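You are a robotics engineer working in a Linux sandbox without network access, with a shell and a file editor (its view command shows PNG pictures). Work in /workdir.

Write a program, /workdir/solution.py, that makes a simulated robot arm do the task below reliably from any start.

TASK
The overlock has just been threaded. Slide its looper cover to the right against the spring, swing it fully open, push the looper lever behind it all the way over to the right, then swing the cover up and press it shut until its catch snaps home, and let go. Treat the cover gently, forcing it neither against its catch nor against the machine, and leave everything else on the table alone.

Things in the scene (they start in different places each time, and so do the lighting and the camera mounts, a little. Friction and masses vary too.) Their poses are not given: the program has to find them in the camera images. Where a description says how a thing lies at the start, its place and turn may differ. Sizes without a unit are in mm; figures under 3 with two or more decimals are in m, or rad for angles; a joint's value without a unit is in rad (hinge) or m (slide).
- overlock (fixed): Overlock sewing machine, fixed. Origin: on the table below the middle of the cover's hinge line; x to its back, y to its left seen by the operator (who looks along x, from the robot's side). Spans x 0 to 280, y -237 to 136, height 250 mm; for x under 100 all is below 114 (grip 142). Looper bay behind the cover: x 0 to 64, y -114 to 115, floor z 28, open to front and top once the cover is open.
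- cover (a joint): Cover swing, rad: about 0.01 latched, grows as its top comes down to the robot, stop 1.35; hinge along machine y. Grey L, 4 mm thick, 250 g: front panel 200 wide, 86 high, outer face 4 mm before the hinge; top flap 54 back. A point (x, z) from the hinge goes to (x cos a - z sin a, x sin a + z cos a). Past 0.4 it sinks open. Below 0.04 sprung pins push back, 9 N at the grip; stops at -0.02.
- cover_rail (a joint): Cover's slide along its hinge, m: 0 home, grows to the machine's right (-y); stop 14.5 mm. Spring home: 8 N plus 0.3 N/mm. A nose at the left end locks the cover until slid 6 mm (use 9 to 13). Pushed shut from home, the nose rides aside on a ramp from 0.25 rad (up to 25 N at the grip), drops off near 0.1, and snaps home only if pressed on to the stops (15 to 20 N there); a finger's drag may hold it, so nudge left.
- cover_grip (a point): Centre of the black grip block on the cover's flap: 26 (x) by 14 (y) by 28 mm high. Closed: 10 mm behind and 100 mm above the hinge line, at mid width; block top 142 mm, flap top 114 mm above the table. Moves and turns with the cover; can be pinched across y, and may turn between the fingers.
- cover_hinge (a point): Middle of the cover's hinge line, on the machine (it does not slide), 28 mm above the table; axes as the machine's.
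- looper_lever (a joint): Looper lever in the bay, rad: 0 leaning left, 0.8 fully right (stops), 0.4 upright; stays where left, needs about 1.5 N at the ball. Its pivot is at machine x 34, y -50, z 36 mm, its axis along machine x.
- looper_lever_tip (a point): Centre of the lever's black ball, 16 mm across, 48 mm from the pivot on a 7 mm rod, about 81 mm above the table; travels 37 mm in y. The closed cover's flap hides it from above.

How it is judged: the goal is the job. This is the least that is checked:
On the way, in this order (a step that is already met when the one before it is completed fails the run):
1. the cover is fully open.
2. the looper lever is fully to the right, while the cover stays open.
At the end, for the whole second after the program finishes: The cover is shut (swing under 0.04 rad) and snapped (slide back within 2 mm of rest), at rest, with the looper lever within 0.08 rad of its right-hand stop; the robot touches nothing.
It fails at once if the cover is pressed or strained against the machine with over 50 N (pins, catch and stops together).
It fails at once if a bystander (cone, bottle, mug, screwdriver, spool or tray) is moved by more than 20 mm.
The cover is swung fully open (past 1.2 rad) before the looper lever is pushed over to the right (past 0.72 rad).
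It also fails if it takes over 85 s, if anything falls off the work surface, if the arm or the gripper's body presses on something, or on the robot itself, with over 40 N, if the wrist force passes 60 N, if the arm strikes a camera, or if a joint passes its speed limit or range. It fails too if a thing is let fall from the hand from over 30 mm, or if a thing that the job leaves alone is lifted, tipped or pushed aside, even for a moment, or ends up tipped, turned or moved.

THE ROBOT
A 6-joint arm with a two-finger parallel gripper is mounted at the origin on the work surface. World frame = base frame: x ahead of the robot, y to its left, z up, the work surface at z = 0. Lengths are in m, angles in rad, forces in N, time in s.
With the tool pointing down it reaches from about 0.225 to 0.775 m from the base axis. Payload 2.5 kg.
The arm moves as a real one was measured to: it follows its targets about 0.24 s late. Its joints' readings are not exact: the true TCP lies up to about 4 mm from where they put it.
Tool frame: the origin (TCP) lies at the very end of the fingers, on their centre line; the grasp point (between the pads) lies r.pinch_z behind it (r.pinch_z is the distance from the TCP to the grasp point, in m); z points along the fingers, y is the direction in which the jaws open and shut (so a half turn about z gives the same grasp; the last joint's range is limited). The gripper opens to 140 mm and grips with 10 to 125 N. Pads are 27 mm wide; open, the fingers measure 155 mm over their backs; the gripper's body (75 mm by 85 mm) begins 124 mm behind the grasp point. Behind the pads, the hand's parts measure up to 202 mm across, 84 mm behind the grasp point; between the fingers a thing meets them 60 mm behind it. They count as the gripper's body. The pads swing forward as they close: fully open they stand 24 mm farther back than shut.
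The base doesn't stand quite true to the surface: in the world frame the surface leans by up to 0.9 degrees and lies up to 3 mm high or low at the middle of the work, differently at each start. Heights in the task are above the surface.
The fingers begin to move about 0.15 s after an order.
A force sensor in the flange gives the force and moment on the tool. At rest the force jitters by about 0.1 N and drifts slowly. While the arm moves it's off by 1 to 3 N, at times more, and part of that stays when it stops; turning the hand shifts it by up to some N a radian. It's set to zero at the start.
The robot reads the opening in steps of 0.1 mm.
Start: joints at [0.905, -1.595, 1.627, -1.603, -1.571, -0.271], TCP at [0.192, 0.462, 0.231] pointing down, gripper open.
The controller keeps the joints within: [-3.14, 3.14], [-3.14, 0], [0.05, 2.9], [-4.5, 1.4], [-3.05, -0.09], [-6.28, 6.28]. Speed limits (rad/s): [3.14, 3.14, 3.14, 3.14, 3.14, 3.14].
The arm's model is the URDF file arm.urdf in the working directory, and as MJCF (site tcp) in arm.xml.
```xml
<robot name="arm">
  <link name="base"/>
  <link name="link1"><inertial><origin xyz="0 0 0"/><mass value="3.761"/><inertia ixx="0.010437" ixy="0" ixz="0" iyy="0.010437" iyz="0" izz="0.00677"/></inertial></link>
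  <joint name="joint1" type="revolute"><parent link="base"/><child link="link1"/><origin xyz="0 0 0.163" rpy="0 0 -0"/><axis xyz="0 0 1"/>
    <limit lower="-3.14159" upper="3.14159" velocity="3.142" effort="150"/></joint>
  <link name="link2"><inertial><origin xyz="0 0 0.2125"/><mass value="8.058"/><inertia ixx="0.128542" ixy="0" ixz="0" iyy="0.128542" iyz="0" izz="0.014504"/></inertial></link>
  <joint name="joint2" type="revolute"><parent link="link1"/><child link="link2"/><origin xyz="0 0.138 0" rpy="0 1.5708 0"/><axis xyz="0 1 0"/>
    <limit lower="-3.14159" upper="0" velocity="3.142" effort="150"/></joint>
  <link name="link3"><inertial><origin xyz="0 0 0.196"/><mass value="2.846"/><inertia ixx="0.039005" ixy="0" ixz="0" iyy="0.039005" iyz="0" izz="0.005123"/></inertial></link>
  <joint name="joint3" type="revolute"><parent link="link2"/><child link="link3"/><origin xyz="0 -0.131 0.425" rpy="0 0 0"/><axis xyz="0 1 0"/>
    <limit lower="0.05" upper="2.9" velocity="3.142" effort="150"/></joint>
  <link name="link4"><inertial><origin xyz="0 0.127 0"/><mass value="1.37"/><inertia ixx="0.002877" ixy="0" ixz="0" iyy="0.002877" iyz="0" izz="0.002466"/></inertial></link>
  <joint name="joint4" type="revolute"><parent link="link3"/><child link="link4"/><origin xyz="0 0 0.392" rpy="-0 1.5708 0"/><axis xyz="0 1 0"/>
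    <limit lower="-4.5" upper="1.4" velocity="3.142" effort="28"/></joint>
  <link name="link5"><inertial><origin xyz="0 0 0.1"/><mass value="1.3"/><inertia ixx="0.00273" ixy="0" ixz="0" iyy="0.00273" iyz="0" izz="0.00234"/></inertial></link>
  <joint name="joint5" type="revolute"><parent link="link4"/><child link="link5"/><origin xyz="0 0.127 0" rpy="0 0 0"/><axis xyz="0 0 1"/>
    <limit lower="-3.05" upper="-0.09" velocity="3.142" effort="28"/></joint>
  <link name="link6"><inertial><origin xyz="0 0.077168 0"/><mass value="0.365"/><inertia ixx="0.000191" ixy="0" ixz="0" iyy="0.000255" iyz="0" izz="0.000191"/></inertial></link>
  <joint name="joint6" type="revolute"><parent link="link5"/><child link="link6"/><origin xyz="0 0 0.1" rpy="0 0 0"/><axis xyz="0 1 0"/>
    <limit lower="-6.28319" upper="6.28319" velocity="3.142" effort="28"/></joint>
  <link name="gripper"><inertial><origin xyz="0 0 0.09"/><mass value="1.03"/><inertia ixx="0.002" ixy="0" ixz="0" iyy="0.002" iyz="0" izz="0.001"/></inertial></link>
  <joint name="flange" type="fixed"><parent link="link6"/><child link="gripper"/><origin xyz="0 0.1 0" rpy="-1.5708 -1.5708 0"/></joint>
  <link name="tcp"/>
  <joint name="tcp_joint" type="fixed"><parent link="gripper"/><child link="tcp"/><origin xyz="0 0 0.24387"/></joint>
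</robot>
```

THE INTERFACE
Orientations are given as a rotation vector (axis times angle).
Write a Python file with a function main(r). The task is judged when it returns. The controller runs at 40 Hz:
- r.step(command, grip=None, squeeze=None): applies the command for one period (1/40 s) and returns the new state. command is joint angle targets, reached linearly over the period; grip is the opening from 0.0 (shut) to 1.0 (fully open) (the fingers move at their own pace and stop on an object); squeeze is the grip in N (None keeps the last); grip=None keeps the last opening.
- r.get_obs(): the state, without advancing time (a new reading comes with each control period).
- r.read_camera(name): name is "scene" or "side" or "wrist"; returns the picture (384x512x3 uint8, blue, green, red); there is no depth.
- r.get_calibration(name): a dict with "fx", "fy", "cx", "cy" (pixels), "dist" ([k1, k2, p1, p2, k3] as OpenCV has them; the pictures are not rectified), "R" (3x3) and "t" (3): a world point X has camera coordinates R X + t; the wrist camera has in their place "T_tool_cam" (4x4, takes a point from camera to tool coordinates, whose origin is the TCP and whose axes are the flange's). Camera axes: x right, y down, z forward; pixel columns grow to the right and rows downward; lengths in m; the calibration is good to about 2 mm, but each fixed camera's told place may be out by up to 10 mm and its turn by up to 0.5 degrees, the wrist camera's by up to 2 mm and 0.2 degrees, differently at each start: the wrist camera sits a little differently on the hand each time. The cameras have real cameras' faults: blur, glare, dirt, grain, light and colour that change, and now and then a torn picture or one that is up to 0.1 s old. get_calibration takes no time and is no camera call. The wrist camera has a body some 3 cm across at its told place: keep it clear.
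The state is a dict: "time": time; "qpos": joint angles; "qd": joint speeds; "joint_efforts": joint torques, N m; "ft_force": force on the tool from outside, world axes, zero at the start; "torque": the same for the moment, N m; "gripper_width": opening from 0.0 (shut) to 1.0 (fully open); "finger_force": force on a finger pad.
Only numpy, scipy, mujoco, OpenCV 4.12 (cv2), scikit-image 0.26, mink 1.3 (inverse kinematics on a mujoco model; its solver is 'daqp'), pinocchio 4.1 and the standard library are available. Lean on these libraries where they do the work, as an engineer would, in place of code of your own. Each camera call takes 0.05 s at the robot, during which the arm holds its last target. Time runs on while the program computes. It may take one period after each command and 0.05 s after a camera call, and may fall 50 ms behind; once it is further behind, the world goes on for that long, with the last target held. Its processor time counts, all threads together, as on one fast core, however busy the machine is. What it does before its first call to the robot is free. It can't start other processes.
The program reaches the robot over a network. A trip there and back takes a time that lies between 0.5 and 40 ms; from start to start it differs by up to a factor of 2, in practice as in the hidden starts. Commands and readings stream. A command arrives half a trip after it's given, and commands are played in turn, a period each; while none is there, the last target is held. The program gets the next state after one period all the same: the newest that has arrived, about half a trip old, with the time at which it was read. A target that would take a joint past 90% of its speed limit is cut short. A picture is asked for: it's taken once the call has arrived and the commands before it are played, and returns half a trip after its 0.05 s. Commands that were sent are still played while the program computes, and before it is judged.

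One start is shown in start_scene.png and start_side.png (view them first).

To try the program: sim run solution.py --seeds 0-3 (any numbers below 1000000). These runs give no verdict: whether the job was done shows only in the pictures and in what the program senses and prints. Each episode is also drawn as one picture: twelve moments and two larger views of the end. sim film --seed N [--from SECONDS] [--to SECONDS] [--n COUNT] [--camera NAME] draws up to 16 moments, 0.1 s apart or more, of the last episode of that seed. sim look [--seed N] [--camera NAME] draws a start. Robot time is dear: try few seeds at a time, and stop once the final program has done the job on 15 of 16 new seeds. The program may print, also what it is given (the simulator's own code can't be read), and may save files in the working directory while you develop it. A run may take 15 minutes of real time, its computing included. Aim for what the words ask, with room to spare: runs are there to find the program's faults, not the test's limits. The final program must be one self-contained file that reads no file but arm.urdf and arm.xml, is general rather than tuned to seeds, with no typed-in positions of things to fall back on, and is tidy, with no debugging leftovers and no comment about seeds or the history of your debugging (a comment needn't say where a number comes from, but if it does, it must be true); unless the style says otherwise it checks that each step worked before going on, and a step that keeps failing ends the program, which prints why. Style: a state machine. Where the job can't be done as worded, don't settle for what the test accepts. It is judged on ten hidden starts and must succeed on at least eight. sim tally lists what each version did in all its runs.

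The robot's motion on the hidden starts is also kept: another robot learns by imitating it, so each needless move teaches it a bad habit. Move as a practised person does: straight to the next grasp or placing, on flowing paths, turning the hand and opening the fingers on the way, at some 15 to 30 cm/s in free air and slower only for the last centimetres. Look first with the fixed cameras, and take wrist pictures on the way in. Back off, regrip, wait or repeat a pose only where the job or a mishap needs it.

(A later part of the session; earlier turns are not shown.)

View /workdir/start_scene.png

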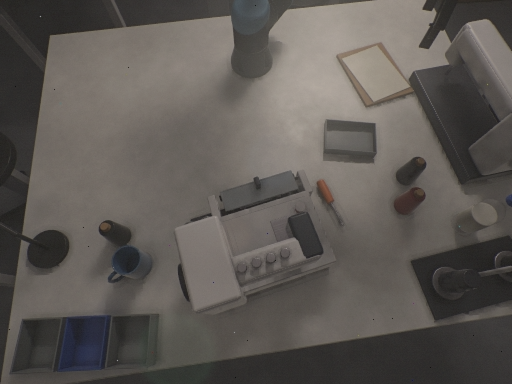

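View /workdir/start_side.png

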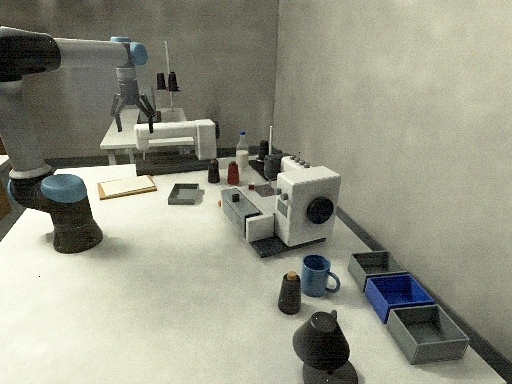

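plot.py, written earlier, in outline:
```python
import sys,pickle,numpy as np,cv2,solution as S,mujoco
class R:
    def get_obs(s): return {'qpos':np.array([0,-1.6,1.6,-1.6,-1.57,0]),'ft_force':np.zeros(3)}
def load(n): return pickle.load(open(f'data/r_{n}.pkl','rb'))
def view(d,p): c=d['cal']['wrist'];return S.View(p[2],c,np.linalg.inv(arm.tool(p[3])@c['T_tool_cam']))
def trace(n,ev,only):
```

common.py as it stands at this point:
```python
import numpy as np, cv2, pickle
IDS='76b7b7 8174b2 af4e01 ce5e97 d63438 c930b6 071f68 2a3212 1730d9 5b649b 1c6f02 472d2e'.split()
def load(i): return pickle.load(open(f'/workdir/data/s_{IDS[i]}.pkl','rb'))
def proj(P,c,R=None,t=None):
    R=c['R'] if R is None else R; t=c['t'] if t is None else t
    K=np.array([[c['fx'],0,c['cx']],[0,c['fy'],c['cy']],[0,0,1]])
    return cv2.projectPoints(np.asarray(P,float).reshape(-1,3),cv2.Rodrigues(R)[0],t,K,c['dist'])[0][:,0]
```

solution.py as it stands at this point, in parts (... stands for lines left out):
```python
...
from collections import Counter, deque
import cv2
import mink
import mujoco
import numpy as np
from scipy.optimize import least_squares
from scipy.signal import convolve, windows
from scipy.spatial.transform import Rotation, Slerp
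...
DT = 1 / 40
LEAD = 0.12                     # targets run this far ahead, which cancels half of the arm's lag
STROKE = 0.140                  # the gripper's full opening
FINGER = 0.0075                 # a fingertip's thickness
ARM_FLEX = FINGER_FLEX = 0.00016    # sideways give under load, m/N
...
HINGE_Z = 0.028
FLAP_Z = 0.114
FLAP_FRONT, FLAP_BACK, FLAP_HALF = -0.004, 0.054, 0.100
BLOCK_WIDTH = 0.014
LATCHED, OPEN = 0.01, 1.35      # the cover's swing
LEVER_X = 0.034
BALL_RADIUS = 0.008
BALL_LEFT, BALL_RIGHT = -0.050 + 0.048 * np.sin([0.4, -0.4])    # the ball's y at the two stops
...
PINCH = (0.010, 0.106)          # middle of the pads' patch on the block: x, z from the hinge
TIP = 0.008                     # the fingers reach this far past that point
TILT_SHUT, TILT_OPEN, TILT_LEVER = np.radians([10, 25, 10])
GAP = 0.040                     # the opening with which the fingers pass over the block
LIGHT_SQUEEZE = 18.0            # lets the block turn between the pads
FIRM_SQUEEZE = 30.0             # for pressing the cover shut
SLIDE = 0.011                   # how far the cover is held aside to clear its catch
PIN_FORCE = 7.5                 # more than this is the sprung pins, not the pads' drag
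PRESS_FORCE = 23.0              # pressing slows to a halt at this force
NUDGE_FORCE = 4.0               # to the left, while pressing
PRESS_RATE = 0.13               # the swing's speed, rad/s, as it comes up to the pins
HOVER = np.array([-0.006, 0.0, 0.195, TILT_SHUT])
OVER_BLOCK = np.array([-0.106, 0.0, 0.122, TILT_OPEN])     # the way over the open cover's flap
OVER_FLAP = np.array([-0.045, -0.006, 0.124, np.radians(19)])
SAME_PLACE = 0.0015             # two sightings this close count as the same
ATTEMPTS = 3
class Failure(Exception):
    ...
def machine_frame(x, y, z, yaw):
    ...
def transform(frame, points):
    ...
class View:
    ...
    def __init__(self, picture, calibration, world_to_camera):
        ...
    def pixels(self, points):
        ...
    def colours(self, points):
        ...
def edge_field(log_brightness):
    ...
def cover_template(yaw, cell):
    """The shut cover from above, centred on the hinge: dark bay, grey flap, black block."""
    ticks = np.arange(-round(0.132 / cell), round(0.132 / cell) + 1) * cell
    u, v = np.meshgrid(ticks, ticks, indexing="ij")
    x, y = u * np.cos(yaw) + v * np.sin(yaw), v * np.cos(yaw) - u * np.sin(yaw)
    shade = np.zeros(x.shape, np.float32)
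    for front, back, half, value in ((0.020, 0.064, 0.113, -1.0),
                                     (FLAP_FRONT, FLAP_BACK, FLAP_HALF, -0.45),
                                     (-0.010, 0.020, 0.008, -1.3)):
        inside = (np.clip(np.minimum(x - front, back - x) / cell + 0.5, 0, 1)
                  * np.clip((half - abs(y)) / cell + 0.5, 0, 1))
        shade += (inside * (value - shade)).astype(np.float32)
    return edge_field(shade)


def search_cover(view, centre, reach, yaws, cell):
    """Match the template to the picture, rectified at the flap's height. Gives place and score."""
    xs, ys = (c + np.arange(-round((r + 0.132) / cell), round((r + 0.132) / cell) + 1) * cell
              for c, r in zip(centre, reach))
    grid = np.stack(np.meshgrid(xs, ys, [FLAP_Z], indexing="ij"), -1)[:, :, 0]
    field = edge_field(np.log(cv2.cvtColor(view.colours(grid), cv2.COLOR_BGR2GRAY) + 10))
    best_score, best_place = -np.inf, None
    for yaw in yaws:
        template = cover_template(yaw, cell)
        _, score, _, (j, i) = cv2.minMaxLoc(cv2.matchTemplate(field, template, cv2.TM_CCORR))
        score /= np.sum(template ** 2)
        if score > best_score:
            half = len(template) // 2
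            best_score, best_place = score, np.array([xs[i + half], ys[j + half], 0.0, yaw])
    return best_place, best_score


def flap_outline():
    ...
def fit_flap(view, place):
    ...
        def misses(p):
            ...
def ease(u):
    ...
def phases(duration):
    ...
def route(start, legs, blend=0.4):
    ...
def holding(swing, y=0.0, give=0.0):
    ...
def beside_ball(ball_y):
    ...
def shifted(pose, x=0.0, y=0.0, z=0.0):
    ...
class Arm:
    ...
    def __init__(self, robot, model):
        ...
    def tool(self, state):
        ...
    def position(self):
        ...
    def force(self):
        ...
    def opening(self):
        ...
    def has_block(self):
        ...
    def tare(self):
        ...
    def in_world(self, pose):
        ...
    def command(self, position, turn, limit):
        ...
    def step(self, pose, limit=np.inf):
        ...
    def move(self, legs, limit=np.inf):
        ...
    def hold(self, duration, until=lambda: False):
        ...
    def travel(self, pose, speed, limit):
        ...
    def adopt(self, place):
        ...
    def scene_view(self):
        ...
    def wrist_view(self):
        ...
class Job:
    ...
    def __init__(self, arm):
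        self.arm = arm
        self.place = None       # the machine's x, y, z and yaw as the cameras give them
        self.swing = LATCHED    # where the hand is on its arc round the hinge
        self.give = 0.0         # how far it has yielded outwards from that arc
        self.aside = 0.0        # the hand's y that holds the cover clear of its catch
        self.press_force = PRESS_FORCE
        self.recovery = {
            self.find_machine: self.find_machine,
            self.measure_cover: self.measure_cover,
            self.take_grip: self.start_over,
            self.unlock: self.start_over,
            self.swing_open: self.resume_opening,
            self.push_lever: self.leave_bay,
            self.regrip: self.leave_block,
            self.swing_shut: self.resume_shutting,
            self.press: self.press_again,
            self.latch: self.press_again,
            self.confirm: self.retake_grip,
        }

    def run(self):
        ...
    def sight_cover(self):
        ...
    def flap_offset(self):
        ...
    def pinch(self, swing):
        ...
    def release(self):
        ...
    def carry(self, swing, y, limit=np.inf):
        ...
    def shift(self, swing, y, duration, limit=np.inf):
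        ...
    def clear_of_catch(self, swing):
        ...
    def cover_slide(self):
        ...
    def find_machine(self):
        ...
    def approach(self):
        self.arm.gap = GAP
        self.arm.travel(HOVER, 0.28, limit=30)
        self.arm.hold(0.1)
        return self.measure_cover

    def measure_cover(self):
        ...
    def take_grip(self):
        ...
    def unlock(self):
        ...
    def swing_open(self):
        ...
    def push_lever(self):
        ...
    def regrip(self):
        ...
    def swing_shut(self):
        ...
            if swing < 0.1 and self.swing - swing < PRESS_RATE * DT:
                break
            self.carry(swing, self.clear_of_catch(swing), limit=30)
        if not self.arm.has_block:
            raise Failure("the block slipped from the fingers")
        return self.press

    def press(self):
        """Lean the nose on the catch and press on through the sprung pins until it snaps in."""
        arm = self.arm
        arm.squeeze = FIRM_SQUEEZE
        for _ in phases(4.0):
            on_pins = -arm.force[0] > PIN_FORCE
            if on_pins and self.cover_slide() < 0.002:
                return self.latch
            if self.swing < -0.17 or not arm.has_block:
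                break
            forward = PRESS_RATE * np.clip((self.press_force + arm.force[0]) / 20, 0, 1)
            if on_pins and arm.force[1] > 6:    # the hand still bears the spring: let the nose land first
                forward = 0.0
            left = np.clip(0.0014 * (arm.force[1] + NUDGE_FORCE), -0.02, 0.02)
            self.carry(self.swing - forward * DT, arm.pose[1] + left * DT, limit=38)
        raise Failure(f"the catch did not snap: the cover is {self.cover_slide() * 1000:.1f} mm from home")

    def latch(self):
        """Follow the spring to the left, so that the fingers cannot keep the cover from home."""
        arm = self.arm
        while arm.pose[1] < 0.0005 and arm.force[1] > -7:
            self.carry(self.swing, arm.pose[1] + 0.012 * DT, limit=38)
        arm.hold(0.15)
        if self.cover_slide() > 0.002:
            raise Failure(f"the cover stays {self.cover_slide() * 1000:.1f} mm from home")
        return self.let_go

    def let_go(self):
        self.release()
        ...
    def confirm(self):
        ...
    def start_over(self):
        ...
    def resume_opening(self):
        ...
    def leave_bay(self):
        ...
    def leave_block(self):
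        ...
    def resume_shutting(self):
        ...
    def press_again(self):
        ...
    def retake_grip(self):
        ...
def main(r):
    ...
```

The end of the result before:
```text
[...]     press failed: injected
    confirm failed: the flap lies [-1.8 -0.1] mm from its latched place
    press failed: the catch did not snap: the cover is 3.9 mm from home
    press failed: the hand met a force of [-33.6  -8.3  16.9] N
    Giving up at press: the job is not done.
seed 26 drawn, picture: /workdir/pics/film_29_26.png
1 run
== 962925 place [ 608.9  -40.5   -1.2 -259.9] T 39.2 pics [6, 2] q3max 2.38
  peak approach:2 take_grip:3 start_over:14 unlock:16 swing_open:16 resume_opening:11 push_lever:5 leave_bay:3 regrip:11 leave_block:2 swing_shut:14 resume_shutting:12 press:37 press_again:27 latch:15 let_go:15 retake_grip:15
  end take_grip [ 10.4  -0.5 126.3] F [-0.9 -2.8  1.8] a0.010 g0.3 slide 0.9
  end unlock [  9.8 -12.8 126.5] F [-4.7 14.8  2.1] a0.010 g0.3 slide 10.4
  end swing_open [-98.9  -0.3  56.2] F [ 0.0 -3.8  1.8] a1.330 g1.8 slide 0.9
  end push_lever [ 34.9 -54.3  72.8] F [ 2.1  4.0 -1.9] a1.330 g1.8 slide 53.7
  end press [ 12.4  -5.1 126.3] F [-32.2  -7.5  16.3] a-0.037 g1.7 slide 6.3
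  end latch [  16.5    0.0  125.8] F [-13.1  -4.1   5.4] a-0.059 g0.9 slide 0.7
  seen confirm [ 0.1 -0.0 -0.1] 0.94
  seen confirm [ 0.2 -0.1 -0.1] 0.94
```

```bash
cd /workdir; python3 plot.py t 962925 3 retake_grip press press_again latch | awk '$1>24' | cut -c1-110
```

```text
27.77 press      [  5.3 -13.3 126.3] F [-4.1 12.2  4.2] a0.031 g-0.2 w12.3 ff33
27.85 press      [  7.0 -13.1 126.4] F [-5.3 12.0  5.7] a0.023 g-0.1 w12.3 ff33
27.93 press      [  8.0 -12.0 126.4] F [-5.0 10.9  5.8] a0.014 g0.0 w12.3 ff33
28.00 press      [  8.9 -10.7 126.3] F [-5.7 10.6  5.2] a0.005 g0.1 w12.3 ff33
28.07 press      [  9.7  -9.2 126.3] F [-4.8 10.1  4.4] a-0.003 g0.2 w12.3 ff33
28.15 press      [ 10.6  -7.8 126.3] F [-4.8  9.5  4.2] a-0.012 g0.3 w12.3 ff33
28.23 press      [ 11.5  -6.3 126.2] F [-4.7  9.4  3.6] a-0.021 g0.4 w12.3 ff33
28.30 press_agai [ 12.4  -5.3 126.2] F [-4.6  7.8  3.2] a-0.021 g0.5 w12.3 ff33
28.38 press_agai [ 12.7  -5.1 126.1] F [-9.1  2.8  5.8] a-0.017 g0.5 w12.3 ff33
28.45 press_agai [ 12.7  -5.2 126.2] F [-9.5  2.3  5.2] a-0.010 g0.6 w12.3 ff33
28.52 press_agai [ 12.3  -5.4 126.3] F [-7.3  5.0  2.8] a0.001 g0.7 w12.3 ff33
28.60 press_agai [ 11.6  -6.3 126.3] F [-2.8  8.6 -0.7] a0.013 g0.7 w12.3 ff33
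28.68 press_agai [ 10.5  -7.8 126.4] F [-1.4 10.8 -2.7] a0.024 g0.7 w12.3 ff32
28.75 press_agai [  9.4  -9.6 126.4] F [ 0.6 11.0 -5.3] a0.033 g0.6 w12.3 ff32
28.82 press_agai [  8.5 -11.3 126.5] F [ 2.5 11.6 -7.2] a0.037 g0.4 w12.3 ff32
28.90 press_agai [  7.9 -12.5 126.6] F [ 4.0 11.6 -7.7] a0.039 g0.3 w12.3 ff32
28.98 press      [  7.5 -13.1 126.5] F [ 4.3 11.7 -6.5] a0.032 g0.1 w12.3 ff32
29.05 press      [  7.6 -13.1 126.5] F [ 4.1 11.8 -5.4] a0.022 g-0.0 w12.3 ff32
29.12 press      [  8.4 -12.1 126.4] F [ 2.9 11.2 -3.8] a0.013 g-0.1 w12.3 ff32
29.20 press      [  9.3 -10.7 126.3] F [ 1.4 10.7 -1.1] a0.003 g-0.2 w12.3 ff33
29.27 press      [ 10.2  -9.3 126.3] F [-0.9 10.2  1.7] a-0.007 g-0.1 w12.3 ff33
29.35 press      [ 11.1  -7.8 126.2] F [-3.1  9.8  4.0] a-0.017 g-0.1 w12.3 ff33
29.43 press      [ 12.1  -6.3 126.1] F [-4.5  9.3  5.3] a-0.026 g0.0 w12.3 ff33
29.50 press      [ 12.8  -5.3 126.0] F [-8.2  7.3  7.6] a-0.033 g0.2 w12.3 ff34
29.57 press      [ 13.7  -4.3 126.0] F [-10.7   3.6   8.7] a-0.040 g0.3 w12.3 ff34
29.65 press      [ 14.4  -3.4 125.9] F [-9.4  1.9  7.1] a-0.048 g0.5 w12.3 ff33
29.73 press      [ 15.1  -2.6 125.9] F [-9.2  1.2  6.3] a-0.056 g0.6 w12.3 ff33
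29.80 latch      [ 15.8  -1.7 125.8] F [-10.3   2.9   6.4] a-0.059 g0.7 w12.3 ff34
29.88 latch      [ 16.3  -0.9 125.8] F [-12.4   4.0   7.4] a-0.059 g0.8 w12.3 ff34
29.95 latch      [ 16.5  -0.6 125.8] F [-13.1   1.5   7.1] a-0.059 g0.9 w12.3 ff34
30.02 latch      [ 16.5  -0.2 125.8] F [-13.3  -1.6   6.2] a-0.059 g0.9 w12.3 ff33
30.10 latch      [  16.5    0.0  125.8] F [-13.1  -4.1   5.4] a-0.059 g0.9 w12.3 ff33
31.59 retake_gri [ -6.0  -0.0 195.0] F [ 0.1  0.1 -0.0] a-0.059 g0.9 w40.0 ff0
31.67 retake_gri [ -6.0  -0.0 195.0] F [ 0.1  0.0 -0.2] a-0.059 g0.9 w40.0 ff0
31.74 retake_gri [ -6.0   0.0 194.9] F [ 0.0  0.0  0.1] a-0.059 g0.9 w40.0 ff0
31.82 retake_gri [ -5.8  -0.0 194.4] F [ 0.1  0.1  0.3] a-0.059 g0.9 w40.0 ff0
31.89 retake_gri [ -5.5   0.0 192.7] F [ 0.1  0.3  0.7] a-0.059 g0.9 w40.0 ff0
31.97 retake_gri [ -4.8   0.0 189.2] F [-0.1  0.5  0.7] a-0.059 g0.9 w40.0 ff0
32.04 retake_gri [ -3.6   0.0 183.6] F [-0.1  1.3  0.7] a-0.059 g0.9 w40.0 ff0
32.12 retake_gri [ -2.1   0.0 175.7] F [-0.6  0.7  0.5] a-0.059 g0.9 w40.0 ff0
32.19 retake_gri [ -0.3  -0.0 166.3] F [-1.0 -0.3  0.4] a-0.059 g0.9 w40.0 ff0
32.27 retake_gri [  1.6  -0.0 156.1] F [-1.3  0.9 -0.6] a-0.059 g0.9 w40.0 ff0
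32.34 retake_gri [  3.3  -0.0 146.4] F [-0.7  0.5 -0.0] a-0.059 g0.9 w40.0 ff0
32.42 retake_gri [  4.8  -0.0 138.3] F [-0.3  0.4 -0.5] a-0.059 g0.9 w40.0 ff0
32.49 retake_gri [  5.9  -0.0 132.5] F [-0.3  0.1 -0.8] a-0.059 g0.9 w40.0 ff0
32.57 retake_gri [  6.6  -0.1 128.8] F [-0.6 -0.1 -0.3] a-0.059 g0.9 w40.0 ff0
32.64 retake_gri [  6.9  -0.0 127.0] F [-0.7  0.2  0.0] a-0.059 g0.9 w40.0 ff0
32.72 retake_gri [  7.1  -0.0 126.4] F [-0.7  0.5  0.0] a-0.059 g0.9 w40.0 ff0
32.79 retake_gri [  7.2  -0.0 126.3] F [-0.7  0.4  0.3] a-0.059 g0.9 w40.0 ff0
32.87 retake_gri [  7.2  -0.0 126.3] F [ 0.1 -0.1  0.0] a-0.059 g0.9 w35.9 ff0
32.94 retake_gri [  7.2  -0.0 126.4] F [ 0.0 -0.2 -0.0] a-0.059 g0.9 w17.6 ff0
33.02 retake_gri [  7.2  -0.1 126.5] F [-0.1 -0.3  1.1] a-0.059 g0.9 w12.8 ff22
33.09 retake_gri [  7.2  -0.1 126.5] F [-0.4 -0.3  0.8] a0.040 g0.0 w12.8 ff22
33.17 retake_gri [  7.2  -0.1 126.5] F [-0.4 -0.5  0.7] a0.040 g0.0 w12.8 ff22
33.24 retake_gri [  7.2  -0.3 126.5] F [-0.2 -0.2  0.4] a0.040 g0.0 w12.8 ff22
33.32 retake_gri [  7.2  -0.6 126.5] F [ 0.3  2.3  0.0] a0.040 g0.0 w12.8 ff22
33.39 retake_gri [  7.1  -1.7 126.5] F [ 0.8  7.8 -0.3] a0.040 g0.0 w12.8 ff22
33.47 retake_gri [  6.9  -4.2 126.5] F [-0.4 13.1  0.7] a0.040 g0.0 w12.8 ff23
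33.54 retake_gri [  6.8  -7.3 126.5] F [-5.7 12.9  4.0] a0.040 g0.1 w12.8 ff22
33.62 retake_gri [  6.8 -10.1 126.5] F [-5.4 13.5  3.8] a0.040 g0.2 w12.8 ff22
33.69 press      [  6.7 -11.9 126.5] F [-4.8 14.3  3.1] a0.037 g0.3 w12.8 ff22
33.77 press      [  6.7 -12.6 126.6] F [-5.2 14.4  3.2] a0.027 g0.3 w12.2 ff33
33.84 press      [  7.2 -12.2 126.6] F [-6.0 12.6  3.1] a0.017 g0.4 w12.2 ff33
33.92 press      [  8.1 -11.5 126.5] F [-7.5  7.5  4.2] a0.008 g0.4 w12.2 ff33
33.99 press      [  8.9 -10.2 126.5] F [-9.3  6.5  5.1] a0.008 g0.5 w12.2 ff33
34.07 press      [  9.4  -8.9 126.4] F [-11.1   6.4   6.0] a0.008 g0.6 w12.2 ff34
34.14 press      [  9.4  -7.8 126.4] F [-11.6   5.8   6.4] a0.003 g0.8 w12.2 ff33
34.22 press      [  9.5  -6.8 126.5] F [-11.9   5.4   5.6] a-0.004 g0.9 w12.2 ff33
34.29 press      [ 10.0  -5.8 126.4] F [-12.5   4.9   5.3] a-0.010 g1.0 w12.2 ff33
34.37 press      [ 10.5  -4.8 126.4] F [-13.2   4.6   5.3] a-0.017 g1.1 w12.2 ff33
34.44 press      [ 11.2  -4.0 126.4] F [-13.9   4.3   5.2] a-0.023 g1.1 w12.2 ff33
34.52 press      [ 11.6  -3.4 126.3] F [-15.2   3.0   6.2] a-0.028 g1.2 w12.2 ff34
34.59 press      [ 11.9  -3.2 126.3] F [-21.8  -2.2  10.4] a-0.032 g1.4 w12.2 ff34
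34.67 press      [ 12.1  -3.1 126.3] F [-27.8  -6.4  13.7] a-0.032 g1.6 w12.2 ff35
34.74 press      [ 12.1  -3.1 126.3] F [-31.1  -8.4  14.7] a-0.032 g1.8 w12.2 ff34
34.82 press      [ 12.1  -3.2 126.4] F [-30.6  -8.3  13.0] a-0.032 g2.0 w12.2 ff34
34.89 press      [ 12.1  -3.3 126.4] F [-29.1  -6.6  10.1] a-0.032 g2.2 w12.2 ff34
34.97 press      [ 12.1  -3.4 126.5] F [-27.3  -4.0   7.5] a-0.032 g2.3 w12.2 ff34
35.04 press      [ 12.0  -3.4 126.5] F [-26.1  -2.3   5.5] a-0.032 g2.4 w12.2 ff34
35.12 press      [ 12.0  -3.4 126.5] F [-25.4  -1.7   4.5] a-0.032 g2.4 w12.2 ff33
35.19 press      [ 12.0  -3.3 126.5] F [-25.0  -2.2   4.0] a-0.032 g2.4 w12.2 ff33
35.27 press      [ 12.0  -3.3 126.5] F [-25.2  -3.1   3.9] a-0.033 g2.4 w12.2 ff33
35.34 press      [ 12.1  -3.2 126.5] F [-25.8  -4.1   4.2] a-0.033 g2.5 w12.2 ff33
35.42 press      [ 12.1  -3.2 126.5] F [-26.3  -5.0   4.3] a-0.033 g2.5 w12.2 ff34
35.49 press      [ 12.1  -3.2 126.5] F [-26.4  -5.1   4.3] a-0.033 g2.5 w12.2 ff33
35.57 press      [ 12.1  -3.3 126.5] F [-26.3  -4.8   4.1] a-0.033 g2.5 w12.2 ff33
35.64 press      [ 12.1  -3.3 126.5] F [-26.0  -4.4   3.7] a-0.033 g2.5 w12.2 ff33
35.72 press      [ 12.1  -3.4 126.5] F [-25.8  -3.9   3.5] a-0.033 g2.5 w12.2 ff33
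35.79 press      [ 12.1  -3.4 126.5] F [-25.7  -3.6   3.4] a-0.033 g2.5 w12.2 ff33
35.87 press      [ 12.1  -3.3 126.5] F [-25.6  -3.6   3.3] a-0.033 g2.5 w12.2 ff33
35.94 press      [ 12.1  -3.3 126.5] F [-25.9  -3.7   3.6] a-0.034 g2.5 w12.2 ff33
36.02 press      [ 12.1  -3.3 126.5] F [-26.2  -3.9   3.6] a-0.034 g2.5 w12.2 ff33
36.09 press      [ 12.1  -3.3 126.5] F [-26.3  -3.7   3.7] a-0.034 g2.6 w12.2 ff33
36.17 press      [ 12.1  -3.3 126.5] F [-26.3  -3.9   3.7] a-0.034 g2.6 w12.2 ff33
36.24 press      [ 12.1  -3.3 126.5] F [-26.3  -4.0   3.6] a-0.034 g2.6 w12.2 ff33
36.32 press      [ 12.1  -3.3 126.5] F [-26.3  -4.0   3.5] a-0.034 g2.6 w12.2 ff33
36.39 press      [ 12.1  -3.3 126.5] F [-26.3  -4.1   3.5] a-0.034 g2.6 w12.2 ff33
36.47 press      [ 12.1  -3.3 126.5] F [-26.2  -4.0   3.3] a-0.034 g2.6 w12.2 ff33
36.54 press      [ 12.1  -3.3 126.5] F [-26.2  -4.1   3.4] a-0.034 g2.6 w12.2 ff33
36.62 press      [ 12.1  -3.3 126.5] F [-26.1  -4.0   3.4] a-0.034 g2.6 w12.2 ff33
36.69 press      [ 12.1  -3.3 126.5] F [-26.0  -3.9   3.4] a-0.034 g2.6 w12.2 ff33
36.77 press      [ 12.1  -3.3 126.5] F [-26.1  -4.0   3.4] a-0.034 g2.6 w12.2 ff33
36.84 press      [ 12.1  -3.3 126.5] F [-26.1  -4.0   3.4] a-0.034 g2.6 w12.2 ff33
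36.92 press      [ 12.1  -3.3 126.5] F [-26.2  -4.0   3.4] a-0.034 g2.6 w12.2 ff33
36.99 press      [ 12.1  -3.3 126.5] F [-26.1  -4.1   3.4] a-0.034 g2.6 w12.2 ff33
37.07 press      [ 12.1  -3.3 126.5] F [-26.2  -4.0   3.3] a-0.034 g2.6 w12.2 ff33
37.14 press      [ 12.1  -3.3 126.5] F [-26.0  -3.9   3.4] a-0.034 g2.6 w12.2 ff33
37.22 press      [ 12.1  -3.3 126.5] F [-26.1  -4.0   3.4] a-0.034 g2.6 w12.2 ff33
37.29 press      [ 12.1  -3.3 126.5] F [-26.1  -3.9   3.3] a-0.034 g2.6 w12.2 ff33
37.37 press      [ 12.1  -3.3 126.5] F [-26.1  -4.0   3.4] a-0.034 g2.6 w12.2 ff33
37.44 press      [ 12.1  -3.3 126.5] F [-26.1  -4.0   3.2] a-0.034 g2.6 w12.2 ff33
37.52 press      [ 12.1  -3.3 126.5] F [-26.1  -4.0   3.4] a-0.034 g2.6 w12.2 ff33
37.59 press      [ 12.1  -3.3 126.5] F [-26.1  -4.0   3.4] a-0.034 g2.6 w12.2 ff33
37.67 press      [ 12.1  -3.3 126.5] F [-26.0  -4.0   3.2] a-0.034 g2.6 w12.2 ff33
37.74 press_agai [ 12.1  -3.3 126.5] F [-26.0  -4.1   3.2] a-0.033 g2.6 w12.2 ff33
37.82 press_agai [ 12.1  -3.3 126.5] F [-26.1  -4.0   3.3] a-0.029 g2.6 w12.2 ff33
37.89 press_agai [ 12.0  -3.4 126.5] F [-24.9  -3.2   2.5] a-0.022 g2.6 w12.2 ff33
37.97 press_agai [ 11.7  -3.7 126.6] F [-21.1   0.3  -0.3] a-0.011 g2.5 w12.2 ff33
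38.04 press_agai [ 11.2  -4.2 126.6] F [-14.1   7.9  -4.7] a0.000 g2.4 w12.2 ff32
38.12 press_agai [ 10.2  -5.9 126.7] F [-11.1  13.2  -7.4] a0.012 g2.3 w12.2 ff32
38.19 press_agai [  9.2  -8.1 126.8] F [-8.5 13.6 -8.8] a0.020 g2.0 w12.2 ff32
38.27 press_agai [  8.4 -10.1 126.8] F [-6.4 13.6 -9.6] a0.025 g1.8 w12.2 ff32
38.34 press_agai [  7.8 -11.7 126.9] F [-4.8 14.1 -9.7] a0.026 g1.6 w12.2 ff32
38.42 press      [  7.5 -12.5 126.9] F [-4.0 14.6 -8.2] a0.020 g1.4 w12.2 ff32
38.49 press      [  7.7 -12.5 126.8] F [-4.0 14.6 -6.8] a0.010 g1.2 w12.2 ff32
38.57 press      [  8.5 -12.1 126.7] F [-5.4 10.9 -4.7] a0.000 g1.1 w12.2 ff33
38.64 press      [  9.4 -11.1 126.6] F [-7.4  7.0 -1.8] a-0.009 g1.0 w12.2 ff33
38.72 press      [ 10.3  -9.8 126.5] F [-10.0   6.5   1.7] a-0.009 g1.0 w12.2 ff33
38.79 press      [ 10.9  -8.6 126.4] F [-12.1   6.1   4.3] a-0.009 g1.1 w12.2 ff33
38.87 press      [ 11.0  -7.5 126.4] F [-12.7   5.8   4.8] a-0.015 g1.1 w12.2 ff33
38.94 press      [ 11.1  -6.5 126.4] F [-13.1   5.1   4.5] a-0.022 g1.2 w12.2 ff33
39.02 press      [ 11.6  -5.6 126.3] F [-14.0   4.7   4.1] a-0.030 g1.3 w12.2 ff34
39.09 press      [ 12.0  -5.4 126.3] F [-20.2  -0.2   8.8] a-0.035 g1.4 w12.2 ff34
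39.17 press      [ 12.2  -5.2 126.3] F [-28.2  -5.2  14.2] a-0.037 g1.6 w12.2 ff35
```

```bash
cd /workdir; python3 - <<'E'
s=open('solution.py').read()
a=s.index('    def press(self):');b=s.index('    def latch(self):')
s=s[:a]+'''    def press(self):
        """Press through the sprung pins, leaning the nose on the catch, until it goes in.

        Hard on its stops the cover would stick, so it goes deeper only while the catch bars it.
        """
        arm, deep_enough = self.arm, None
        arm.squeeze = FIRM_SQUEEZE
        for _ in phases(4.0):
            push, sideways = -arm.force[0], arm.force[1]
            if push > PIN_FORCE and self.cover_slide() < 0.002:
                return self.latch
            if self.swing < -0.17 or not arm.has_block:
                break
            if push > PIN_FORCE and deep_enough is None:
                deep_enough = self.swing - 0.022
            forward = PRESS_RATE * np.clip((self.press_force - push) / 16, -0.5, 1)
            barred = sideways < -NUDGE_FORCE / 3
            if deep_enough is not None and self.swing < deep_enough and not barred:
                forward = min(forward, 0.0)
            left = np.clip(0.0014 * (sideways + NUDGE_FORCE), -0.02, 0.02)
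            self.carry(self.swing - forward * DT, arm.pose[1] + left * DT, limit=38)
        raise Failure(f"the catch did not snap: the cover is {self.cover_slide() * 1000:.1f} mm from home")

'''+s[b:]
s=s.replace("PRESS_FORCE = 23.0 ","PRESS_FORCE = 20.0 ")
open('solution.py','w').write(s)
E
cat > t3.py <<'E'
from plot import *
import common
def sv(im,c):
    T=np.eye(4);T[:3,:3]=c['R'];T[:3,3]=c['t'];return S.View(im,c,T)
items=[(np.median(common.load(i)['scene'],0).astype('u1'),common.load(i)['cal_scene']) for i in range(12)]
for n in '974198 a4b3e2 398611 ab9feb e6a125 0af2a8 962925'.split():
    d=load(n);items.append((np.median([p[2] for p in d['pics'][:3]],0).astype('u1'),d['cal']['scene']))
Y=np.radians(np.arange(-48,49,4));cell=.004
xs=.55+np.arange(-78,79)*cell;ys=np.arange(-103,104)*cell
grid=np.stack(np.meshgrid(xs,ys,[.114],indexing='ij'),-1)[:,:,0]
C=[sv(*i).colours(grid) for i in items]
truth=[S.search_cover(sv(*i),(.55,0),(.18,.28),Y,cell)[0] for i in items]
def ef(g,c):
    s=cv2.GaussianBlur(g,(0,0),.7);dx,dy=(cv2.Sobel(s,cv2.CV_32F,i,1-i,scale=1/8) for i in(0,1));m=cv2.magnitude(dx,dy)+c;return np.dstack([dx/m,dy/m])
def tm(yaw,boxes):
    t=np.arange(-33,34)*cell;u,v=np.meshgrid(t,t,indexing='ij');x,y=u*np.cos(yaw)+v*np.sin(yaw),v*np.cos(yaw)-u*np.sin(yaw);sh=np.zeros(x.shape,'f4')
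    for f,b,h,val in boxes:
        ins=np.clip(np.minimum(x-f,b-x)/cell+.5,0,1)*np.clip((h-abs(y))/cell+.5,0,1);sh+=(ins*(val-sh)).astype('f4')
    return ef(sh,.04)
def test(name,boxes,chan,c):
    T=[tm(y,boxes) for y in Y];out=[]
    for col,p in zip(C,truth):
        G=ef(chan(col).astype('f4'),c);Sx=np.max([cv2.matchTemplate(G,t,cv2.TM_CCORR)/(t**2).sum() for t in T],0)
        near=np.hypot(*np.meshgrid(xs[33:-33]-p[0],ys[33:-33]-p[1],indexing='ij'))<.03
        out.append((Sx[near].max(),Sx[~near].max()))
    o=np.array(out);print(name,f'min true {o[:,0].min():.2f} max rival {o[:,1].max():.2f} ratios',' '.join(f'{x:.2f}' for x in np.sort(o[:,0]/o[:,1])[:5]),flush=True)
grey=lambda c:np.log(cv2.cvtColor(c,cv2.COLOR_BGR2GRAY)+10);red=lambda c:np.log(c[...,2]+10)
B=[(.02,.064,.113,-1),(-.004,.054,.1,-.45),(-.01,.02,.008,-1.3)]
test('base',B,grey,.04);test('red',B,red,.04);test('red.02',B,red,.02);test('red.08',B,red,.08)
for fl in(-.15,-.25):
  for bk,fr in((.064,.02),(.066,.005)):
    B=[(fr,bk,.113,-1),(-.004,.054,.1,fl),(-.014,.02,.008,-1.3)];test(f'{fl} {bk} {fr}',B,red,.04)
cv2.imwrite('a.png',np.hstack([cv2.resize(C[k][::-1,::-1][30:130,40:160],None,fx=4,fy=4,interpolation=cv2.INTER_CUBIC) for k in (13,15,17)]).clip(0,255).astype('u1'))
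E
python3 t3.py
```

View /workdir/a.png

```text
base min true 0.54 max rival 0.58 ratios 1.26 1.27 1.37 1.43 1.43
red min true 0.56 max rival 0.59 ratios 1.27 1.29 1.36 1.41 1.42
red.02 min true 0.59 max rival 0.66 ratios 1.17 1.26 1.34 1.38 1.41
red.08 min true 0.47 max rival 0.50 ratios 1.28 1.39 1.41 1.42 1.42
-0.15 0.064 0.02 min true 0.66 max rival 0.59 ratios 1.39 1.47 1.48 1.48 1.48
-0.15 0.066 0.005 min true 0.65 max rival 0.55 ratios 1.35 1.38 1.47 1.52 1.53
-0.25 0.064 0.02 min true 0.62 max rival 0.58 ratios 1.34 1.42 1.45 1.46 1.46
-0.25 0.066 0.005 min true 0.63 max rival 0.55 ratios 1.36 1.37 1.47 1.53 1.53
```

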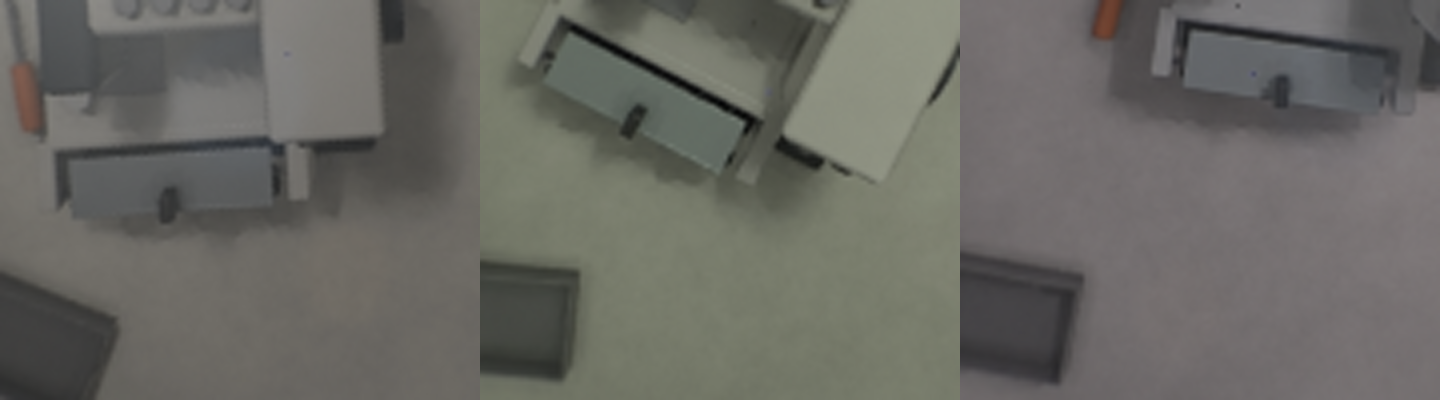

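```bash
cd /workdir; python3 - <<'E'
s=open('solution.py').read()
def rep(a,b):
    global s
    assert a in s,a
    s=s.replace(a,b)
rep("FLAP_HALF, -0.45)","FLAP_HALF, -0.17)");rep("(-0.010, 0.020, 0.008, -1.3)","(-0.012, 0.020, 0.008, -1.3)")
rep("field = edge_field(np.log(cv2.cvtColor(view.colours(grid), cv2.COLOR_BGR2GRAY) + 10))","field = edge_field(np.log(view.colours(grid)[..., 2] + 10))     # red sets the bluish flap off best")
open('solution.py','w').write(s)
E
cat > t4.py <<'E'
from plot import *
import glob
rng=np.random.default_rng(0)
for f in sorted(glob.glob('data/r_*')):
    d=load(f[7:13])
    for p in [p for p in d['pics'] if p[1] in('measure_cover','confirm')][::2][:2]:
        v=view(d,p);out=[]
        for _ in range(3):
            g=d['place']+rng.uniform(-1,1,4)*[.025,.025,0,.06]
            r,s=S.search_cover(v,g[:2],(.035,.035),g[3]+np.radians([-5,-2.5,0,2.5,5]),.002);pl,a=S.fit_flap(v,r)
            out.append(f"s{s:.2f} a{a:.2f} rough{np.linalg.norm((r-d['place'])[:2])*1e3:.1f} e{np.linalg.norm((pl-d['place'])[:3])*1e3:.1f}")
        print(f[7:13],' | '.join(out))
E
python3 t4.py
sed -i "s/_todo={.*};_n/_todo={};_n/" inject.py; (cat solution.py inject.py devtail.py; echo EXTRA=False) > dev.py; sim run dev.py --seeds 26 | tee out.txt; python3 plot.py s 962925;python3 plot.py t 962925 3 press press_again latch
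```

```text
0af2a8 s0.59 a1.00 rough1.3 e0.1 | s0.61 a1.00 rough2.7 e0.1 | s0.60 a1.00 rough1.8 e0.0
0af2a8 s0.64 a1.00 rough2.2 e0.1 | s0.63 a1.00 rough1.8 e0.1 | s0.62 a1.00 rough1.8 e0.1
1730d9 s0.73 a0.81 rough2.9 e0.0 | s0.74 a0.81 rough2.8 e0.1 | s0.71 a0.81 rough2.4 e0.1
1730d9 s0.74 a0.88 rough2.8 e0.4 | s0.74 a0.88 rough2.6 e0.4 | s0.73 a0.88 rough2.9 e0.3
398611 s0.65 a1.00 rough2.9 e0.0 | s0.64 a1.00 rough3.2 e0.1 | s0.65 a1.00 rough2.6 e0.0
398611 s0.67 a0.94 rough2.9 e0.2 | s0.68 a1.00 rough2.2 e0.1 | s0.68 a0.94 rough2.8 e0.1
472d2e s0.71 a0.94 rough3.1 e0.0 | s0.71 a0.94 rough3.4 e0.0 | s0.71 a1.00 rough3.6 e0.1
472d2e s0.72 a1.00 rough2.8 e0.2 | s0.71 a1.00 rough3.6 e0.2 | s0.71 a0.97 rough3.1 e0.2
76b7b7 s0.67 a0.94 rough2.3 e0.0 | s0.67 a0.94 rough3.1 e0.0 | s0.68 a0.94 rough2.6 e0.1
76b7b7 s0.65 a0.94 rough3.4 e0.2 | s0.67 a0.94 rough3.0 e0.2 | s0.66 a0.94 rough3.4 e0.2
962925 s0.69 a0.94 rough1.9 e0.2 | s0.69 a0.94 rough2.3 e0.1 | s0.70 a0.94 rough2.8 e0.1
962925 s0.68 a0.94 rough2.7 e0.1 | s0.66 a0.94 rough2.1 e0.1 | s0.68 a0.94 rough3.4 e0.2
974198 s0.76 a0.94 rough2.7 e0.0 | s0.74 a0.94 rough2.3 e0.0 | s0.73 a0.94 rough3.1 e0.1
974198 s0.75 a0.94 rough1.9 e0.1 | s0.75 a0.94 rough2.5 e0.1 | s0.77 a0.94 rough2.3 e0.1
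a4b3e2 s0.66 a0.94 rough1.7 e0.1 | s0.66 a0.94 rough1.2 e0.0 | s0.66 a0.94 rough1.9 e0.1
a4b3e2 s0.66 a0.94 rough2.1 e0.1 | s0.67 a0.94 rough1.4 e0.1 | s0.67 a0.94 rough2.9 e0.1
ab9feb s0.63 a1.00 rough2.9 e0.0 | s0.63 a1.00 rough2.7 e0.1 | s0.63 a1.00 rough1.1 e0.0
ab9feb s0.63 a1.00 rough2.4 e0.0 | s0.63 a1.00 rough2.0 e0.1 | s0.62 a1.00 rough2.3 e0.0
af4e01 s0.72 a0.69 rough3.4 e0.0 | s0.73 a0.69 rough3.5 e0.0 | s0.72 a0.62 rough1.7 e0.0
e6a125 s0.65 a0.88 rough3.4 e0.1 | s0.65 a0.88 rough1.7 e0.1 | s0.64 a0.88 rough3.2 e0.1
e6a125 s0.71 a0.88 rough2.2 e0.3 | s0.71 a0.81 rough2.6 e0.2 | s0.66 a0.88 rough3.3 e0.2
seed 26: ran (23.43 s, 0.37 s of it while the program computed)
  peaks (forces smoothed over 0.04 s; joint_speed as a share of its limit): {'wrist_N': 16.34, 'joint_speed': 0.26}
  printed:
    id 962925
    confirm failed: the flap lies [-1.9 -0.1] mm from its latched place
    Done: the lever is over to the right and the cover is shut and latched.
seed 26 drawn, picture: /workdir/pics/film_30_26.png
1 run
== 962925 place [ 608.9  -40.5   -1.2 -259.4] T 22.0 pics [2, 4] q3max 2.38
  peak approach:2 take_grip:4 unlock:16 swing_open:16 push_lever:6 regrip:12 swing_shut:14 press:17 latch:15 let_go:14 retake_grip:16
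  end take_grip [ 10.4  -0.5 126.3] F [-1.3 -3.2  1.7] a0.010 g0.0 slide 1.0
  end unlock [  9.8 -12.7 126.5] F [-5.3 15.0  2.2] a0.010 g0.3 slide 10.4
  end swing_open [-98.7  -0.2  56.2] F [-0.6 -3.1  1.8] a1.330 g1.6 slide 0.7
  end push_lever [ 34.9 -54.1  72.8] F [ 0.7  5.1 -3.0] a1.330 g1.6 slide 53.3
  end press [ 11.1  -2.6 126.4] F [-14.0   4.2   4.1] a-0.012 g1.3 slide 1.9
  end latch [  11.1    0.0  126.5] F [-13.3  -3.3   2.0] a-0.012 g1.4 slide 0.5
  seen confirm [-0.0 -0.1 -0.3] 0.94
  seen confirm [ 0.2 -0.1 -0.2] 0.94
  seen confirm [-0.1 -0.0 -0.0] 0.94
  seen confirm [ 0.1 -0.0 -0.2] 0.94
14.93 press      [  6.1 -13.3 126.3] F [-4.2 11.0  4.3] a0.028 g-0.3 w12.3 ff33
15.00 press      [  7.4 -12.8 126.2] F [-5.0 10.8  6.0] a0.019 g-0.2 w12.3 ff33
15.07 press      [  8.4 -11.6 126.2] F [-4.9 10.3  5.4] a0.010 g-0.1 w12.3 ff33
15.15 press      [  9.3 -10.2 126.2] F [-5.1  9.9  4.7] a0.001 g0.0 w12.3 ff33
15.22 press      [ 10.2  -8.7 126.2] F [-5.4  9.8  4.4] a-0.008 g0.1 w12.3 ff33
15.30 press      [ 11.1  -7.3 126.1] F [-5.0  9.4  3.6] a-0.017 g0.2 w12.3 ff33
15.38 press      [ 12.0  -5.9 126.1] F [-5.1  8.9  3.1] a-0.026 g0.2 w12.3 ff33
15.45 press      [ 12.7  -5.1 126.0] F [-7.1  6.7  4.5] a-0.035 g0.3 w12.3 ff33
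15.53 press      [ 13.6  -4.2 126.0] F [-10.0   2.4   6.8] a-0.041 g0.4 w12.3 ff33
15.60 press      [ 14.4  -3.3 125.9] F [-9.2  0.9  5.6] a-0.048 g0.5 w12.3 ff33
15.68 press      [ 15.1  -2.5 125.8] F [-9.6  0.7  5.0] a-0.054 g0.6 w12.3 ff33
15.75 latch      [ 15.6  -1.7 125.8] F [-10.2   1.9   5.2] a-0.058 g0.7 w12.3 ff33
15.82 latch      [ 16.1  -1.0 125.7] F [-12.0   3.2   5.7] a-0.058 g0.8 w12.3 ff33
15.90 latch      [ 16.3  -0.5 125.7] F [-12.9   2.2   6.0] a-0.058 g0.9 w12.3 ff33
15.97 latch      [ 16.4  -0.1 125.8] F [-13.0  -1.0   5.4] a-0.058 g0.9 w12.3 ff33
16.05 latch      [  16.4    0.0  125.8] F [-13.1  -3.4   4.8] a-0.058 g0.9 w12.3 ff33
19.65 press      [  6.7 -11.9 126.5] F [-5.3 14.4  3.4] a0.037 g0.2 w12.8 ff22
19.73 press      [  6.7 -12.6 126.6] F [-5.5 14.8  3.2] a0.028 g0.3 w12.2 ff33
19.80 press      [  7.2 -12.2 126.6] F [-6.2 13.0  3.0] a0.020 g0.4 w12.2 ff33
19.88 press      [  7.9 -11.5 126.5] F [-7.4  8.0  3.9] a0.012 g0.4 w12.2 ff33
19.95 press      [  8.7 -10.2 126.5] F [-9.2  6.9  4.7] a0.005 g0.5 w12.2 ff33
20.02 press      [  9.3  -8.9 126.4] F [-10.7   6.7   6.2] a-0.001 g0.6 w12.2 ff34
20.10 press      [  9.9  -7.8 126.4] F [-12.6   6.0   7.3] a-0.006 g0.8 w12.2 ff34
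20.18 press      [ 10.4  -6.7 126.4] F [-13.6   5.8   7.6] a-0.010 g0.9 w12.2 ff34
20.25 press      [ 10.8  -5.7 126.4] F [-13.5   5.4   6.9] a-0.012 g1.0 w12.2 ff34
20.32 press      [ 11.1  -4.7 126.4] F [-13.9   4.7   6.1] a-0.012 g1.1 w12.2 ff33
20.40 press      [ 11.1  -3.8 126.4] F [-14.1   4.3   5.1] a-0.012 g1.2 w12.2 ff33
20.48 press      [ 11.1  -2.9 126.4] F [-14.0   4.2   4.3] a-0.012 g1.3 w12.2 ff33
20.55 latch      [ 11.1  -2.0 126.4] F [-13.7   3.9   3.7] a-0.012 g1.3 w12.2 ff33
20.62 latch      [ 11.1  -1.2 126.4] F [-13.6   3.9   2.9] a-0.012 g1.4 w12.2 ff33
20.70 latch      [ 11.1  -0.6 126.5] F [-13.4   3.0   2.3] a-0.012 g1.4 w12.2 ff33
20.77 latch      [ 11.1  -0.2 126.5] F [-13.4  -0.4   2.1] a-0.012 g1.4 w12.2 ff33
20.85 latch      [  11.1    0.0  126.5] F [-13.3  -3.3   2.0] a-0.012 g1.4 w12.2 ff33
```

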